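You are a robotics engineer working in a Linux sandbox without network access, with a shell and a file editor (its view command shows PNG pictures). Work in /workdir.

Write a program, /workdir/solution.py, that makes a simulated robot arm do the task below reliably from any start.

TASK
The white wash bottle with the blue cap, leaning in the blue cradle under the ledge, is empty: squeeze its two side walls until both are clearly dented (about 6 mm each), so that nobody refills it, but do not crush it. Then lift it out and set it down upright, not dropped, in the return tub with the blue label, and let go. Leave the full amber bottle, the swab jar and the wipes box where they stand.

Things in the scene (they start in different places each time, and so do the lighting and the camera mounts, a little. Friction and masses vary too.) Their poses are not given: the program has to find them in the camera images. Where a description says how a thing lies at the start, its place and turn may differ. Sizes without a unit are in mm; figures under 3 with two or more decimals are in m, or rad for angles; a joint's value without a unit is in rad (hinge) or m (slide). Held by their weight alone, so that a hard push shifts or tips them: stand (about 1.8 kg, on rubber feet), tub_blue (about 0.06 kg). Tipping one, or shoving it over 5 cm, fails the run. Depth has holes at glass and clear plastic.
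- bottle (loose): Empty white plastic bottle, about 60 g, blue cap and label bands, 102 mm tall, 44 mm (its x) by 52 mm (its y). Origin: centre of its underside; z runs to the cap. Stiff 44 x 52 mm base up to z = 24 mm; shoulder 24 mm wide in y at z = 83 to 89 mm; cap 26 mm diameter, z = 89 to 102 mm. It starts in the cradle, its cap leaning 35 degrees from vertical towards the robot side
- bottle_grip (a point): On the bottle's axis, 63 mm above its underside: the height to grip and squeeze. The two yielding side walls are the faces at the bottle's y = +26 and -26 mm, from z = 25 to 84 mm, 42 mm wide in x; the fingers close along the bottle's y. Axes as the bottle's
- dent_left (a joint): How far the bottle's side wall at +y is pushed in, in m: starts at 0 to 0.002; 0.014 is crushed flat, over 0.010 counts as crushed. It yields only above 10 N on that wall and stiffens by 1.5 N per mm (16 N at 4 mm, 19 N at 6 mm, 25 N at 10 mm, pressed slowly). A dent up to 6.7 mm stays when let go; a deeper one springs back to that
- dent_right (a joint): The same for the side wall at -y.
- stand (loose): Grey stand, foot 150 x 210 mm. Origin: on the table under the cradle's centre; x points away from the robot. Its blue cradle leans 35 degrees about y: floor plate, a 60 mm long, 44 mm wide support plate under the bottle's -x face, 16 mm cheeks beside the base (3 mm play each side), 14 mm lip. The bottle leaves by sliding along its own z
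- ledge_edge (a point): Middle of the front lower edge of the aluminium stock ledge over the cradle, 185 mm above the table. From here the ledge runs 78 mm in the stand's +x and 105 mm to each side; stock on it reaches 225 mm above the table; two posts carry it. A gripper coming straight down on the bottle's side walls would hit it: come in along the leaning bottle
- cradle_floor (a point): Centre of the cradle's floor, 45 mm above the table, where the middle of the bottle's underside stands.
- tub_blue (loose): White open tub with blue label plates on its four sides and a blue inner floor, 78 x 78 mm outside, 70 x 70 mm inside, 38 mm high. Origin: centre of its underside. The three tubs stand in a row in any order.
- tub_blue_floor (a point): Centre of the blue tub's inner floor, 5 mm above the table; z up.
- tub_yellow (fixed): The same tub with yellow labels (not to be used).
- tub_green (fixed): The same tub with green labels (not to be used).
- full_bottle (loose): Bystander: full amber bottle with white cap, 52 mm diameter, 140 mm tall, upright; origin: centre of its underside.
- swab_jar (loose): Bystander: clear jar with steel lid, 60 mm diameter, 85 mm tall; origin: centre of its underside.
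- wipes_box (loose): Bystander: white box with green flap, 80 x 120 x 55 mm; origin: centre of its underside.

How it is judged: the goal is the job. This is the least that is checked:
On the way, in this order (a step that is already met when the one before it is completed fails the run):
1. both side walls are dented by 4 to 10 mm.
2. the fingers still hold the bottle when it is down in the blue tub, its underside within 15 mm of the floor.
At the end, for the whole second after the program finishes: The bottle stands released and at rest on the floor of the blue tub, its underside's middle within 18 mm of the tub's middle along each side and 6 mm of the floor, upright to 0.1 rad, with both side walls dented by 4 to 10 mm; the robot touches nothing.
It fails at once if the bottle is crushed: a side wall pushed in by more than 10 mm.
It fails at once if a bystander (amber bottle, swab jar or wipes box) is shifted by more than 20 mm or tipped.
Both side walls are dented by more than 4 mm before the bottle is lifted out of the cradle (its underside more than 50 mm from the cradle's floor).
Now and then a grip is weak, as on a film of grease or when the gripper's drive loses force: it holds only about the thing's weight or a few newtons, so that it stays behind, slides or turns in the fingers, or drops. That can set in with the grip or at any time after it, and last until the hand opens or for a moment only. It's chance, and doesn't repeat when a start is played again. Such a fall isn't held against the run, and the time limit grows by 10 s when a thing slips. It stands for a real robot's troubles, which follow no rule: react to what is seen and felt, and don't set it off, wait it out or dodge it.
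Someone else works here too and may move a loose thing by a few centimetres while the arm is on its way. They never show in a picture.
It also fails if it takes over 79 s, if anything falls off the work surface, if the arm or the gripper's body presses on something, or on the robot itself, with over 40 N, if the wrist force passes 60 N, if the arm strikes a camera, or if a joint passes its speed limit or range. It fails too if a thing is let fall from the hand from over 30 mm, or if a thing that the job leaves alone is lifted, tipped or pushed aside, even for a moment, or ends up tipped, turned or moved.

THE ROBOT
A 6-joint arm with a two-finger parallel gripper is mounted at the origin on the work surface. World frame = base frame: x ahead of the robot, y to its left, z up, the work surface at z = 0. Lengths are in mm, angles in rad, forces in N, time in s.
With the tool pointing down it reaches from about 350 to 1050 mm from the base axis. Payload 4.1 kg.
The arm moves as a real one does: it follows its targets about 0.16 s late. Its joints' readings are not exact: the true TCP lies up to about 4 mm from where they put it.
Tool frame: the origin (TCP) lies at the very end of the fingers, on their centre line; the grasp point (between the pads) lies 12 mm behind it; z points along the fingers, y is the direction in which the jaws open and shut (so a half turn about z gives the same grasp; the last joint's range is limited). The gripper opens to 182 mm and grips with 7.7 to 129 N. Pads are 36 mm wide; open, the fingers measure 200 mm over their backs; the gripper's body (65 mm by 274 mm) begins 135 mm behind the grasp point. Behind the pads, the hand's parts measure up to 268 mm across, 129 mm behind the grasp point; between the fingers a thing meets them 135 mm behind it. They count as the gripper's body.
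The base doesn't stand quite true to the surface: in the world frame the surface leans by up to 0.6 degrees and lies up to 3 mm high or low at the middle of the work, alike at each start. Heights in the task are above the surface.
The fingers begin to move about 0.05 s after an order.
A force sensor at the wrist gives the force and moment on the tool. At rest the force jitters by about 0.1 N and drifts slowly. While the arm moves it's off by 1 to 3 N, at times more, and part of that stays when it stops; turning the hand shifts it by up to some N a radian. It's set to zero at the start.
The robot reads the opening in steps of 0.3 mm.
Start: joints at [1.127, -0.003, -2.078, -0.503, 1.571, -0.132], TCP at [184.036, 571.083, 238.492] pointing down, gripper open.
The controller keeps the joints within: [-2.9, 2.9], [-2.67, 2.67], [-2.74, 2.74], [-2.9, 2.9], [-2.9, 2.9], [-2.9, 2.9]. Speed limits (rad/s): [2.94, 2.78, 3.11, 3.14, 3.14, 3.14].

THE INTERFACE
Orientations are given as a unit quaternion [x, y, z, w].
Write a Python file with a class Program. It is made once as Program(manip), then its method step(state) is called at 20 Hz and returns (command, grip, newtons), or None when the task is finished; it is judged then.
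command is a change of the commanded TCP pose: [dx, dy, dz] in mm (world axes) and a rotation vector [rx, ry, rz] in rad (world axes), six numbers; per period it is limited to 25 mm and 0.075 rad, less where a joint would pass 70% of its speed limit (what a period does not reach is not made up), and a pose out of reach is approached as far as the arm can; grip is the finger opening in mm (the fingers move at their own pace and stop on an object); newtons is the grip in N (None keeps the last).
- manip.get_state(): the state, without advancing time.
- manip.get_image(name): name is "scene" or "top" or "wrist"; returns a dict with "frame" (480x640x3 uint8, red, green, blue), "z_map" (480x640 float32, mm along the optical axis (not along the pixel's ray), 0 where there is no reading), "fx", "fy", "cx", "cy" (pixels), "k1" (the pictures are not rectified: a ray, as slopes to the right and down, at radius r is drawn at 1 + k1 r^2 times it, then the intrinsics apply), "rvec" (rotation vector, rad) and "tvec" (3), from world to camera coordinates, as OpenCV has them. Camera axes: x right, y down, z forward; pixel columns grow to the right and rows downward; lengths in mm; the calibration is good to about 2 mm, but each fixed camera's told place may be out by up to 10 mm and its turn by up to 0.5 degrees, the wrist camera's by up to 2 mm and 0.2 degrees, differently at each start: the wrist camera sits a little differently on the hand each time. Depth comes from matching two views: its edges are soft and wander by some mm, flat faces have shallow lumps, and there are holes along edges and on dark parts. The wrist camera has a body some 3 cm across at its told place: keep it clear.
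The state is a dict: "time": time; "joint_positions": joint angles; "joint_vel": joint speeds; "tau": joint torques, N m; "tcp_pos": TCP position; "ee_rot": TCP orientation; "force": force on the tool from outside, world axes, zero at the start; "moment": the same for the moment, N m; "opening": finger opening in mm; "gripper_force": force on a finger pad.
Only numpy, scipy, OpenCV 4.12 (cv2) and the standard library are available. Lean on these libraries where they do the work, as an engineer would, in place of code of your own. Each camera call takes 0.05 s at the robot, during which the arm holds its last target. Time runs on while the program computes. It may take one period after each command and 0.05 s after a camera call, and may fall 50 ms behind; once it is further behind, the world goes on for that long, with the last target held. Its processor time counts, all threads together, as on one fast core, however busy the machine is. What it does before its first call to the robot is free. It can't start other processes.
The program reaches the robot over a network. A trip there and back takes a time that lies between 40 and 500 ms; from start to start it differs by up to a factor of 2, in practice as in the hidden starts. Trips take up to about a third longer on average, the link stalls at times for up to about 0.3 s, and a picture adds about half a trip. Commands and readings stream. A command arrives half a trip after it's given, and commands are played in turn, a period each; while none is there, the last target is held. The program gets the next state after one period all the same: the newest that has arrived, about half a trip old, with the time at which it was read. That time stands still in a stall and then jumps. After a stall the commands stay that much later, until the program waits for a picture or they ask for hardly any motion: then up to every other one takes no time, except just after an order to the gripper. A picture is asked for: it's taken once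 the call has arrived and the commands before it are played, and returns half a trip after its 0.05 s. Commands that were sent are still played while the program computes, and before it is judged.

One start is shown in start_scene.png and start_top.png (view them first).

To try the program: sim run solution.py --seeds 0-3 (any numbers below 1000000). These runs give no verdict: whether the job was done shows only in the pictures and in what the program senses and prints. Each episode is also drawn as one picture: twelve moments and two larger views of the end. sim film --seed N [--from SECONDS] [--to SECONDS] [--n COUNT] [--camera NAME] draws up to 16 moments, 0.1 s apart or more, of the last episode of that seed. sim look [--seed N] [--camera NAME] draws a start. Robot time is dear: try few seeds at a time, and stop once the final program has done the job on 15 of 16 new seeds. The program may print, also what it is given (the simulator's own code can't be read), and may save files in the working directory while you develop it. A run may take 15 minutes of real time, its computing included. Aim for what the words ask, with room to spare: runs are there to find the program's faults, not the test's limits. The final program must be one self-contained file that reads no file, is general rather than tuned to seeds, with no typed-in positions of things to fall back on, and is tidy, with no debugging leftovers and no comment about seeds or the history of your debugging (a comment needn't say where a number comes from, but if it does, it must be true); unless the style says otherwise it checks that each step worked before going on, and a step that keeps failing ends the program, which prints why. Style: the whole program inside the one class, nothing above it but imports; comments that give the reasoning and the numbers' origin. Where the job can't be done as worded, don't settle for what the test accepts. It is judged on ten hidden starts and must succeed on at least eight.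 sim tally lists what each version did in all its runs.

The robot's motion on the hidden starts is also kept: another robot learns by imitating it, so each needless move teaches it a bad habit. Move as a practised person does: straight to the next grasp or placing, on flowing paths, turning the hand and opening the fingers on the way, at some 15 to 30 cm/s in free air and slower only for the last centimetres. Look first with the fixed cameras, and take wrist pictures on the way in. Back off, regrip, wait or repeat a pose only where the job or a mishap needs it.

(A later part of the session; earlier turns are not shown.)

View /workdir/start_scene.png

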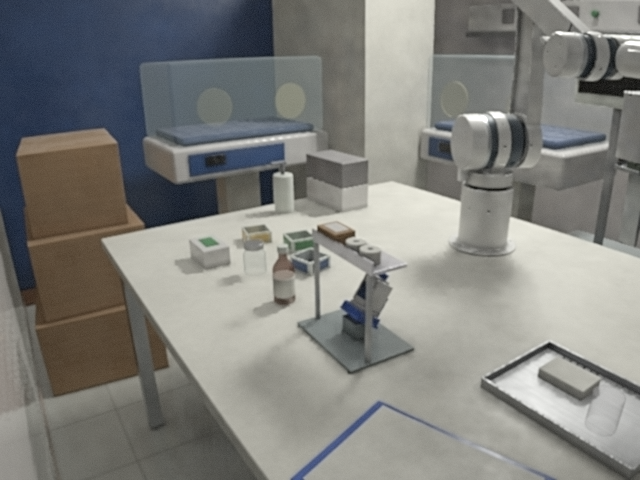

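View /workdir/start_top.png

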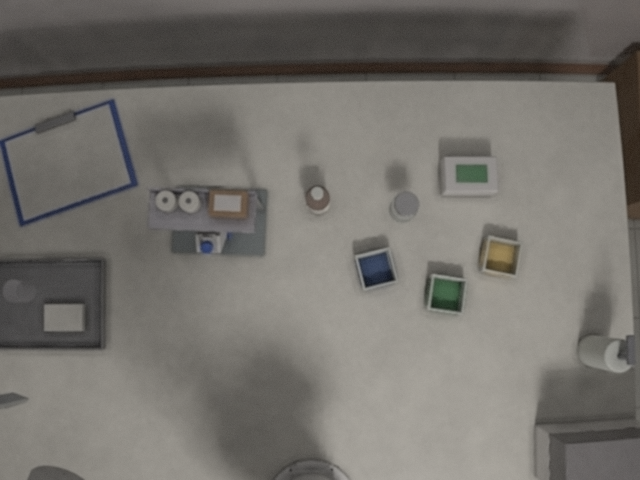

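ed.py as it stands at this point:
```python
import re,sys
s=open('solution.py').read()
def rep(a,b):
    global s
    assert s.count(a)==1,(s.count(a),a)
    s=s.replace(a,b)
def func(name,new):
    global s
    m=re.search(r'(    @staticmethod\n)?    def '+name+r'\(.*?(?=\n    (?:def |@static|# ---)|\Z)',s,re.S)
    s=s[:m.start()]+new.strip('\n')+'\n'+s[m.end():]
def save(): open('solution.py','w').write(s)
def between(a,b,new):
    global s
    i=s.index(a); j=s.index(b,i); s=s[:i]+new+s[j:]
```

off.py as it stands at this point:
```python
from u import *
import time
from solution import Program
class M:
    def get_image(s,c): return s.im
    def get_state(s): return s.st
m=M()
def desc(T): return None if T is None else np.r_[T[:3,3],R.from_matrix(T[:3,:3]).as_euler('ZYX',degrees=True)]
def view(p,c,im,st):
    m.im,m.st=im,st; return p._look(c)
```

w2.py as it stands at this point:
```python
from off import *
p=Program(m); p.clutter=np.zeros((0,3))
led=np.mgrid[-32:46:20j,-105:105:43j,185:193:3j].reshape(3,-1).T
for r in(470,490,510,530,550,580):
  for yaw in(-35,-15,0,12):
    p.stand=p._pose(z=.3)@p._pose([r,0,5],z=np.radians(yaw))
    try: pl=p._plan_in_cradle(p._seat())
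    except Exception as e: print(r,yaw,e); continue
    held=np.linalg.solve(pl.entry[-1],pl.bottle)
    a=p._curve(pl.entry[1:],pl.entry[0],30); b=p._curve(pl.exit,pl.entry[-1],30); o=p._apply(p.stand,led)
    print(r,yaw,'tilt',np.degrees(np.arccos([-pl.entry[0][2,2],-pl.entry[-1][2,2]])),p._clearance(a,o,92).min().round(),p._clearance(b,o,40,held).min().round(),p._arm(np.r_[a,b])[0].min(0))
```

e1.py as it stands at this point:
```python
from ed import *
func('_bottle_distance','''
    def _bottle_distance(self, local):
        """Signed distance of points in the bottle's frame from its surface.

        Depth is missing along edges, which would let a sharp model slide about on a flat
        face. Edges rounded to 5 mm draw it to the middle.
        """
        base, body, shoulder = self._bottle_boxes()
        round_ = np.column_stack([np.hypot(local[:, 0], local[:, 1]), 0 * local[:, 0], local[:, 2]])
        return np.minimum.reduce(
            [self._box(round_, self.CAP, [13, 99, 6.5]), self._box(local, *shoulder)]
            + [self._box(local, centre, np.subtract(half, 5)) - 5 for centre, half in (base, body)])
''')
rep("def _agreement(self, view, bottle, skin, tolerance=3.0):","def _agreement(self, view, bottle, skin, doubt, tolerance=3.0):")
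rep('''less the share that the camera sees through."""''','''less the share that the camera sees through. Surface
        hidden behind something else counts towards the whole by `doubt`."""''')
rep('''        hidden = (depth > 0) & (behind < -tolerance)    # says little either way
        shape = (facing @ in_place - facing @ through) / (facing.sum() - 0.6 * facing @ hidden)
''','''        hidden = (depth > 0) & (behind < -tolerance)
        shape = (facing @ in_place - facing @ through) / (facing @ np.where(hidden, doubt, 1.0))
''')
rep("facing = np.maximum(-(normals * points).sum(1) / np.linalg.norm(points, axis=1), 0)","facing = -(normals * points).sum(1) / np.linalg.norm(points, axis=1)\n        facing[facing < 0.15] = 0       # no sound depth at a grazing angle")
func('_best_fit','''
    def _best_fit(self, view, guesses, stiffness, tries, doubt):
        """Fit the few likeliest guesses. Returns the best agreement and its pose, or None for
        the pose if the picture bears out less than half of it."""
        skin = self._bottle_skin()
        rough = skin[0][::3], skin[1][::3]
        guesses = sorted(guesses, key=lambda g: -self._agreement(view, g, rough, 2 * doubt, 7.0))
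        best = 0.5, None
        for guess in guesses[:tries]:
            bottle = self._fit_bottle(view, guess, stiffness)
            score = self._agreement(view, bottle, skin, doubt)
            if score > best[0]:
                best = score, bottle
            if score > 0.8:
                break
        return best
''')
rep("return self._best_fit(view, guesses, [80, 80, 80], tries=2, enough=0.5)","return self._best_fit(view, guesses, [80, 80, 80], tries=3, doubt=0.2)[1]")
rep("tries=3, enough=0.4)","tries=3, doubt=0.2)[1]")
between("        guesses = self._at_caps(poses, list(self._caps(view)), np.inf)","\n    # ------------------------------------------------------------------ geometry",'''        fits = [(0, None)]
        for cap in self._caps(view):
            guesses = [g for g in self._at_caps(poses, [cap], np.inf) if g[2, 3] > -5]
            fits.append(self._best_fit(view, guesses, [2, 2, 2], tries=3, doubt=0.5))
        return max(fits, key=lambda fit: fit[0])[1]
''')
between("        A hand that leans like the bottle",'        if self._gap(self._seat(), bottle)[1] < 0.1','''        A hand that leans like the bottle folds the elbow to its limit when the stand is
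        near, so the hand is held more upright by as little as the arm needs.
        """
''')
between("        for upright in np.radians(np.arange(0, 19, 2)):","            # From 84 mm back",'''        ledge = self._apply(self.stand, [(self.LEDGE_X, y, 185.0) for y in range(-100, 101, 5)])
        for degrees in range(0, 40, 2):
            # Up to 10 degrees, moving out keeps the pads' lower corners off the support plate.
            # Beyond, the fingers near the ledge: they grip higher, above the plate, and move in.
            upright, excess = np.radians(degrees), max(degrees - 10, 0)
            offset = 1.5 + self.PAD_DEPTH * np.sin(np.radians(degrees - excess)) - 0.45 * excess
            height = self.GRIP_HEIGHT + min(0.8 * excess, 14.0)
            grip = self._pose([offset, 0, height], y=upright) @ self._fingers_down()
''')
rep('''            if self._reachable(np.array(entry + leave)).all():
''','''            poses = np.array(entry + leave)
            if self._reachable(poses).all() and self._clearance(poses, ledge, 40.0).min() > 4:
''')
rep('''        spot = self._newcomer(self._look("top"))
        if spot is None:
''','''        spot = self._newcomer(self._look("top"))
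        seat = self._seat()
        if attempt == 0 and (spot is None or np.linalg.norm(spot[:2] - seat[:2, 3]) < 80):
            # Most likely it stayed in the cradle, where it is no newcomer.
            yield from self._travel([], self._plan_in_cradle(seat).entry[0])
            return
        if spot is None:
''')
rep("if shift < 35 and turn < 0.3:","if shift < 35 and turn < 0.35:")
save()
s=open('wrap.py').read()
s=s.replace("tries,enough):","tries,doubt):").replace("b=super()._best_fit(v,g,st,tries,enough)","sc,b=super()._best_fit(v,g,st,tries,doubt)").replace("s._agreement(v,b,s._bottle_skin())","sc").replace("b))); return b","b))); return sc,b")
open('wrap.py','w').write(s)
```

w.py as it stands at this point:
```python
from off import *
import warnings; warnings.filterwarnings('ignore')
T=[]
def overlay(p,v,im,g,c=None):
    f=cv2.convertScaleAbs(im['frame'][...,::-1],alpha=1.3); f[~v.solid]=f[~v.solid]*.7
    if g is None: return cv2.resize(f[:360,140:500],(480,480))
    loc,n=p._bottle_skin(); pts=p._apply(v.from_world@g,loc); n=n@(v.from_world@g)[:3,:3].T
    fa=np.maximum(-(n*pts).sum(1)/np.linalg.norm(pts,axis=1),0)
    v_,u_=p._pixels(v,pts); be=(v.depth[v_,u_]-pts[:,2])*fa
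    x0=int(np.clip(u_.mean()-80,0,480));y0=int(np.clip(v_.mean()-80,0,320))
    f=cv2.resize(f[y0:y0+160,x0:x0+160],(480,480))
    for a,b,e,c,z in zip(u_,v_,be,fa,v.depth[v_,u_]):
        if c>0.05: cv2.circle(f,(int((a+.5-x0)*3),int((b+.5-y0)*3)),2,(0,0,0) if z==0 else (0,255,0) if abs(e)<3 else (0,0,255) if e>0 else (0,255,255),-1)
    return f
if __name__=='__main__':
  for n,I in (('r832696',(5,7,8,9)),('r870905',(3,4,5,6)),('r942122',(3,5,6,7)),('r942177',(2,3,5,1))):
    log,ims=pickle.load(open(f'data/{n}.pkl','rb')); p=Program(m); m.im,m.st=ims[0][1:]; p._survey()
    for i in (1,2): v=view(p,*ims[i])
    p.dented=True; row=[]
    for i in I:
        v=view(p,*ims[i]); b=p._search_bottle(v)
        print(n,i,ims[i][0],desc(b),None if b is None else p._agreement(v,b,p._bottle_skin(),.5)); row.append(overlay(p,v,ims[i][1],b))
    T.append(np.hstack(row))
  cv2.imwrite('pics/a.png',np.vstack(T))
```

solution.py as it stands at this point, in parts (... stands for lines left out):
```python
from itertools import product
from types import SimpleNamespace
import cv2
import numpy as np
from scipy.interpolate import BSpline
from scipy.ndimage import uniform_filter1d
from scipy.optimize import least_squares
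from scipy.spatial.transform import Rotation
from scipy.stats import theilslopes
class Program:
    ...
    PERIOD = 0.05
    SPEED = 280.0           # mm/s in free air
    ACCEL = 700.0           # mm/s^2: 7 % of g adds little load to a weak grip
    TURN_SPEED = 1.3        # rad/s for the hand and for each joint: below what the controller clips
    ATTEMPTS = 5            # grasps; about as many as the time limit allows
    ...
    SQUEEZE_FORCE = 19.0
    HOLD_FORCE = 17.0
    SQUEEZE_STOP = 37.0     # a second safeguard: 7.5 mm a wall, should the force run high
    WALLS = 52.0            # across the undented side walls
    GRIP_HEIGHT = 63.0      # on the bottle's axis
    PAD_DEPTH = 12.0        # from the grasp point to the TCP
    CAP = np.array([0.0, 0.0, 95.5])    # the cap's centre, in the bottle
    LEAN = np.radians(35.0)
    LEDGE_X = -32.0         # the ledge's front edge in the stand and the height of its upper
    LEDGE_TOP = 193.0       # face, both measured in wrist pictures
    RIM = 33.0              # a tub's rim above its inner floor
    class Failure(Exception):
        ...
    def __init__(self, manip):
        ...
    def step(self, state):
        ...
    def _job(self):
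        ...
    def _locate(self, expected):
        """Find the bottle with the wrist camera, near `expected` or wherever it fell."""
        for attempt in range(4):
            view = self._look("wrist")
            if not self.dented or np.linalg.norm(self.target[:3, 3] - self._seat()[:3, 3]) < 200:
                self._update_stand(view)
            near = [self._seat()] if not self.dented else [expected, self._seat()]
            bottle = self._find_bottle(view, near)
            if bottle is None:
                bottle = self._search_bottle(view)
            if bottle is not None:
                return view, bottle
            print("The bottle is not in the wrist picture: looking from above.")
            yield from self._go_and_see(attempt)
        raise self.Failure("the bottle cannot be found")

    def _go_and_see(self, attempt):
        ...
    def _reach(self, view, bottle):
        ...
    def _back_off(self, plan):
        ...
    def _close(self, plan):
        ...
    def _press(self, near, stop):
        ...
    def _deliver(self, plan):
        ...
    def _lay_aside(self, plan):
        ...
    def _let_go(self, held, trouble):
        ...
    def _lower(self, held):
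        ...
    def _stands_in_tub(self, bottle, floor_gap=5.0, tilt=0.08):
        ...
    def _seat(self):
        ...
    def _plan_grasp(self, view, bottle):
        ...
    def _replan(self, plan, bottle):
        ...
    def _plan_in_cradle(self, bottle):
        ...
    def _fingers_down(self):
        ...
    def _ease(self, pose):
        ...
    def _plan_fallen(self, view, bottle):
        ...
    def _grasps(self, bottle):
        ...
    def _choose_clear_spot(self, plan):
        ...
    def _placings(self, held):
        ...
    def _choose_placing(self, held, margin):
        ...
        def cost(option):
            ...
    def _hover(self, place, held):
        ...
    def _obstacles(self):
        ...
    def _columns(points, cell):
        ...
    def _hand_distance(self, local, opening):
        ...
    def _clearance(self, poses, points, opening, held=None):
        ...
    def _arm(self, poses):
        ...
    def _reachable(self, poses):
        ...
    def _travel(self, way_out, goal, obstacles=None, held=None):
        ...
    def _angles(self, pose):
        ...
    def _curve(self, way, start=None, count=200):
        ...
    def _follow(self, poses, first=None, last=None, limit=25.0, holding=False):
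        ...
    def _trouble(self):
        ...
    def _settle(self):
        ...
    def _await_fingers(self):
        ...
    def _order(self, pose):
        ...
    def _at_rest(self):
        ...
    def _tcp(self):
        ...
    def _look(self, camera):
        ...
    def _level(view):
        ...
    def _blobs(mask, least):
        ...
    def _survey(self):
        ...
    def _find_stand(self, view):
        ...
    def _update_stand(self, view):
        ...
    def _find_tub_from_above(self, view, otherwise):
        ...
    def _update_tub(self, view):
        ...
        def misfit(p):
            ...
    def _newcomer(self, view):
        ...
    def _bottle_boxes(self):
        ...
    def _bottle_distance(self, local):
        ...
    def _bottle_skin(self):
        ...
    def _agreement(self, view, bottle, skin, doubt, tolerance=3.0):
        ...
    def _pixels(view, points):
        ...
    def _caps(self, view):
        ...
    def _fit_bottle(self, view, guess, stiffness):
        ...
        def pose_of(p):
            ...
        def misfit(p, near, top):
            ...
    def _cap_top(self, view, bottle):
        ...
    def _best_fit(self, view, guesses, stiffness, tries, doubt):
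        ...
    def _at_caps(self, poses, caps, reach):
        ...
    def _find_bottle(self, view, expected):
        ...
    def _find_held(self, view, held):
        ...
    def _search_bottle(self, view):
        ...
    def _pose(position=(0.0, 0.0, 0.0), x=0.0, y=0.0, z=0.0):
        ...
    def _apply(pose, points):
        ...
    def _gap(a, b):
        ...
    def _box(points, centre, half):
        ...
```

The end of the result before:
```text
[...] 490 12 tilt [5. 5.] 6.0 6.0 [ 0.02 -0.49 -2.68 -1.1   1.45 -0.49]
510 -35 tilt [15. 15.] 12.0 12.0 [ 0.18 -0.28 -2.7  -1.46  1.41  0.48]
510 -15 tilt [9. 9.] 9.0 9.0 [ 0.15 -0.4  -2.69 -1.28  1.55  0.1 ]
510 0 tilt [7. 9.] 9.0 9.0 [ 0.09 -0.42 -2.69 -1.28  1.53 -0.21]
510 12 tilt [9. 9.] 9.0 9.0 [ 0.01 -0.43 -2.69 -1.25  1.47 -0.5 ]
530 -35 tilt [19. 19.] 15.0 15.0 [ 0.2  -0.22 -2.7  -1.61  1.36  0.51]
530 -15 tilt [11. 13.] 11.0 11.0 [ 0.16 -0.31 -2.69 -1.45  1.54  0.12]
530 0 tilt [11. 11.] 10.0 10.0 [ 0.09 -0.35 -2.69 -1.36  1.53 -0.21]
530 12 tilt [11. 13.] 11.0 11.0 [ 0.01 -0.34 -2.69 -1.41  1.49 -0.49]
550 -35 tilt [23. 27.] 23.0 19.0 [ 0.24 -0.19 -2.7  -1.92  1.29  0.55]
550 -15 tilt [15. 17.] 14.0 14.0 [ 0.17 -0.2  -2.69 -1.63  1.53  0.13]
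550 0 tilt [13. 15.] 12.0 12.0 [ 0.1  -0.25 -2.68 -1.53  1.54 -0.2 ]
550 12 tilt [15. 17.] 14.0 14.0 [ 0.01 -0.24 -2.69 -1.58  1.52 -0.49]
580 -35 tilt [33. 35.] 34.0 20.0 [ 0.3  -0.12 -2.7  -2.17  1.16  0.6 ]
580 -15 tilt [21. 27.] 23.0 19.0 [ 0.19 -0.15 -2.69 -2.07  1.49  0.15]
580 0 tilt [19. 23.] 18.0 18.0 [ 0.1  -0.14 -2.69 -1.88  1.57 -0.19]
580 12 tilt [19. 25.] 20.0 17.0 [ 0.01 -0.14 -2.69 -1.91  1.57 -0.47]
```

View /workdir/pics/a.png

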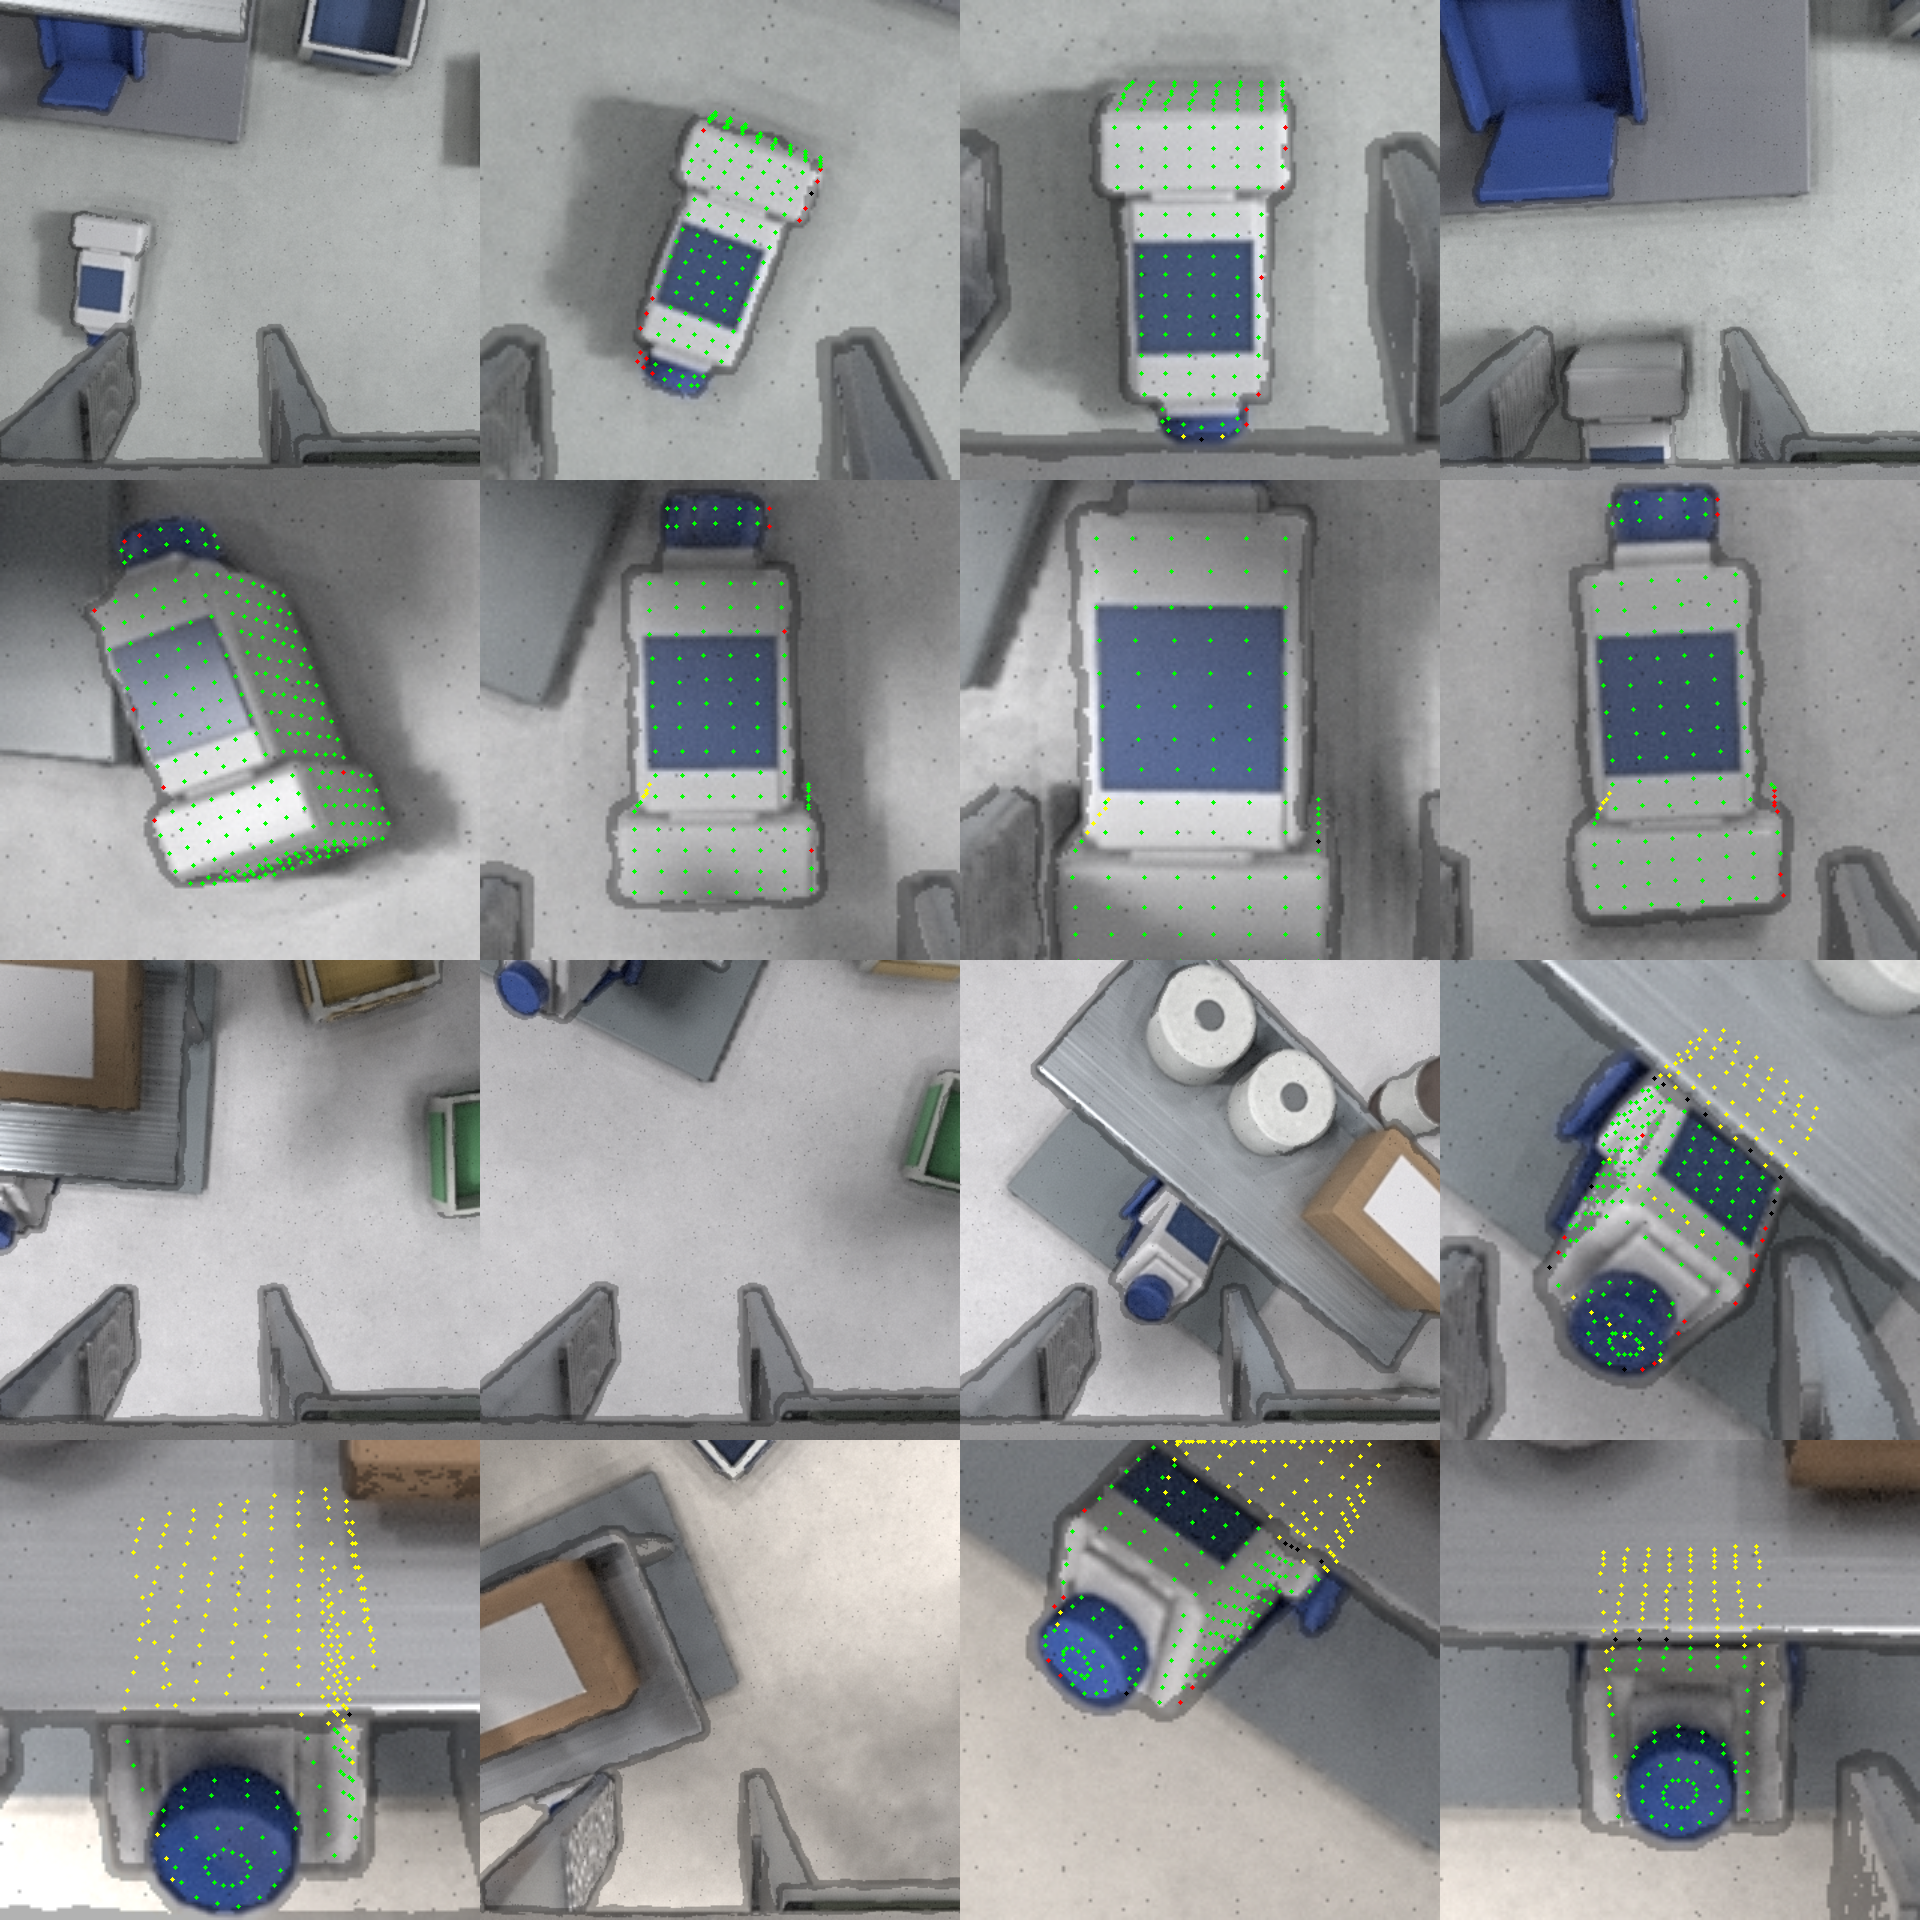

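```bash
cd /workdir; cat > e1.py <<'E'
from ed import *
rep("turn < 0.35:\n            return self._plan_in","turn < 0.45:\n            return self._plan_in")
rep("        return self._best_fit(view, guesses, [80, 80, 80], tries=3, doubt=0.2)[1]","""        # Until it has been handled, the cradle holds the bottle at a known angle.
        stiffness = [15.0 if self.dented else 80.0] * 3
        return self._best_fit(view, guesses, stiffness, tries=3, doubt=0.2)[1]""")
rep("""            near = [self._seat()] if not self.dented else [expected, self._seat()]
""","""            near = [self._seat()]
            if self.dented:     # a bottle that slides back may also perch on the cradle's lip
                near += [expected, self._seat() @ self._pose([10.0, 0, 14.0], y=-0.3)]
""")
save()
E
python3 e1.py; cat > reg.py <<'E'
from off import *
import glob,warnings; warnings.filterwarnings('ignore')
for n in sorted(glob.glob('data/r*.pkl')):
    log,ims=pickle.load(open(n,'rb')); p=Program(m); m.im,m.st=ims[0][1:]; p._survey()
    if ims[1][0]!='wrist': continue
    v=view(p,*ims[1]); p._update_stand(v); b=p._find_bottle(v,[p._seat()]); pl=p._plan_grasp(v,b); sk=p._bottle_skin()
    v2=view(p,*ims[2]); b2=p._find_bottle(v2,[pl.bottle]); print(n,round(np.hypot(*p.stand[:2,3])),round(p._agreement(v,b,sk,.2),2),round(p._agreement(v2,b2,sk,.2),2),p._apply(np.linalg.solve(p._seat(),b),[0,0,63]),p._apply(np.linalg.solve(pl.bottle,b2),[0,0,63]),desc(np.linalg.solve(pl.bottle,b2))[3:])
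E
python3 reg.py; time sim look --seed 100 --camera top
```

```text
data/r351994.pkl 616 0.99 0.99 [-0.27 -0.49 64.07] [-0.45 -0.69 62.88] [ 0.1  -0.5  -0.44]
data/r351997.pkl 693 1.0 0.98 [-0.08 -0.41 64.06] [-0.34 -0.17 62.77] [ 0.29 -0.62 -1.02]
data/r352003.pkl 671 0.96 0.99 [-0.13 -0.72 63.71] [-0.48 -0.32 63.19] [-0.33 -0.15 -0.69]
data/r352014.pkl 651 0.98 1.0 [-0.45 -0.66 63.38] [-0.29  0.55 63.31] [ 0.22 -0.35 -0.19]
data/r410137.pkl 590 0.92 0.81 [-0.89 -1.26 64.12] [-0.55  0.44 62.74] [-0.04 -0.67 -0.27]
data/r410165.pkl 634 0.98 0.98 [-0.39  0.23 63.81] [-0.52 -0.46 63.19] [-0.25 -0.16 -0.69]
data/r410194.pkl 697 0.99 0.99 [-0.06 -1.9  63.74] [-0.42  0.02 62.77] [-0.16 -0.3  -0.61]
data/r414912.pkl 624 0.97 1.0 [-0.6  -1.31 63.97] [-1.08  0.94 63.09] [ 0.32 -0.42 -0.22]
data/r424065.pkl 716 0.99 0.99 [-0.   -0.53 63.67] [-0.26  0.19 62.89] [-0.59  0.3  -1.04]
data/r424904.pkl 620 0.99 1.0 [ 0.38 -0.53 63.51] [-0.71 -0.36 62.93] [-1.   -0.12 -0.68]
data/r425175.pkl 575 0.9 0.85 [-0.94 -1.51 64.59] [-1.09  1.31 62.47] [-0.42 -0.21 -0.09]
data/r535610.pkl 708 0.95 0.99 [ 0.38 -0.71 63.45] [-1.07  0.19 62.97] [-0.7  -0.39 -0.77]
data/r554140.pkl 575 0.91 0.92 [-1.1   0.44 64.29] [-0.6  -0.44 62.85] [-0.18 -0.55  0.12]
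data/r583799.pkl 579 0.93 0.94 [-0.78  0.9  64.54] [-1.07 -0.2  62.53] [-0.14  0.41 -0.01]
data/r706151.pkl 575 0.91 0.93 [-1.1   0.44 64.29] [-0.73  0.16 62.97] [-0.02 -0.63  0.55]
data/r736515.pkl 701 0.98 1.0 [ 0.12  0.59 63.79] [-0.46  0.04 62.8 ] [ 0.74 -0.3   0.66]
data/r764872.pkl 579 0.9 0.93 [-0.63 -1.62 64.49] [-1.03  0.06 62.57] [ 0.11  0.43 -0.58]
data/r832696.pkl 576 0.92 0.91 [-0.87 -0.67 64.19] [-1.05 -0.62 63.08] [-0.24 -0.35  0.23]
data/r870905.pkl 701 0.98 0.97 [ 0.12  0.59 63.79] [-0.56 -0.45 62.74] [ 0.02 -0.44 -0.1 ]
data/r903428.pkl 569 0.9 0.85 [-0.95 -0.8  64.39] [-0.9   0.27 62.72] [ 0.19 -0.77  0.16]
data/r903446.pkl 701 0.96 1.0 [-0.12  0.15 64.16] [-0.46 -1.19 63.01] [ 0.05  0.01 -0.78]
data/r942122.pkl 544 0.92 0.84 [-0.95  0.24 64.14] [-0.78 -0.61 63.14] [ 0.01 -0.49 -0.19]
data/r942177.pkl 512 0.86 0.69 [-1.53 -0.26 64.5 ] [-1.15 -0.3  62.61] [0.2  0.26 0.2 ]
picture: /workdir/pics/look_1.png

real	0m1.857s
user	0m0.029s
sys	0m0.011s
```

```bash
cd /workdir; mkdir -p looks; for s in $(seq 100 199); do f=$(sim look --seed $s --camera top | sed 's/picture: //'); mv $f looks/$s.png; done; cat > w2.py <<'E'
from off import *
import glob
d=pickle.load(open('data/s2.pkl','rb'))['top']
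out=[]
for s in range(100,200):
    f=cv2.imread(f'looks/{s}.png'); assert f.shape[:2]==(480,640),f.shape
    g=cv2.GaussianBlur(f,(3,3),0)+np.float32(8); b=np.log(g[...,0]/g[...,2]); b-=np.median(b)
    n,l,st,ce=cv2.connectedComponentsWithStats(((b>.2)&(g[...,0]>g[...,1])).astype(np.uint8))
    c=[i for i in range(1,n) if 50<st[i,4]<330 and 100<ce[i,0]<400 and 130<ce[i,1]<400 and max(st[i,2:4])<30]
    if not c: out.append((0,s)); continue
    i=max(c,key=lambda i:st[i,4]); out.append((np.hypot(ce[i,0]-300,ce[i,1]-505),s))
out.sort(); print([(round(a),s) for a,s in out])
sel=[s for a,s in out[:8]]+[s for a,s in out[-4:]]
I=[cv2.putText(cv2.resize(cv2.imread(f'looks/{s}.png'),(480,360)),str(s),(10,30),0,1,(0,0,255),2) for s in sel]
cv2.imwrite('pics/a.png',np.vstack([np.hstack(I[i:i+4]) for i in (0,4,8)]))
E
python3 w2.py
```

View /workdir/pics/a.png

```text
[(203, 143), (205, 172), (207, 149), (207, 184), (210, 188), (214, 113), (218, 196), (222, 156), (223, 195), (223, 136), (226, 177), (226, 168), (227, 102), (233, 169), (233, 170), (234, 146), (235, 192), (235, 116), (236, 144), (238, 165), (241, 161), (246, 154), (247, 173), (249, 134), (250, 183), (250, 157), (251, 198), (252, 178), (253, 175), (254, 147), (256, 127), (257, 133), (259, 150), (259, 174), (259, 194), (260, 123), (260, 119), (262, 125), (263, 101), (264, 176), (265, 190), (266, 141), (266, 186), (266, 187), (267, 171), (267, 107), (270, 182), (271, 117), (272, 181), (274, 162), (277, 189), (279, 132), (280, 166), (281, 122), (281, 142), (281, 140), (281, 115), (282, 145), (282, 104), (284, 118), (284, 111), (285, 130), (287, 153), (287, 121), (288, 152), (289, 180), (289, 105), (290, 191), (293, 193), (294, 110), (294, 160), (296, 106), (296, 103), (297, 131), (297, 151), (297, 159), (298, 138), (298, 185), (298, 163), (299, 112), (300, 137), (303, 108), (303, 124), (303, 197), (303, 164), (303, 179), (305, 139), (306, 126), (306, 129), (307, 114), (308, 135), (309, 155), (309, 109), (310, 167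), (313, 128), (314, 120), (315, 148), (316, 158), (319, 199), (328, 100)]
```

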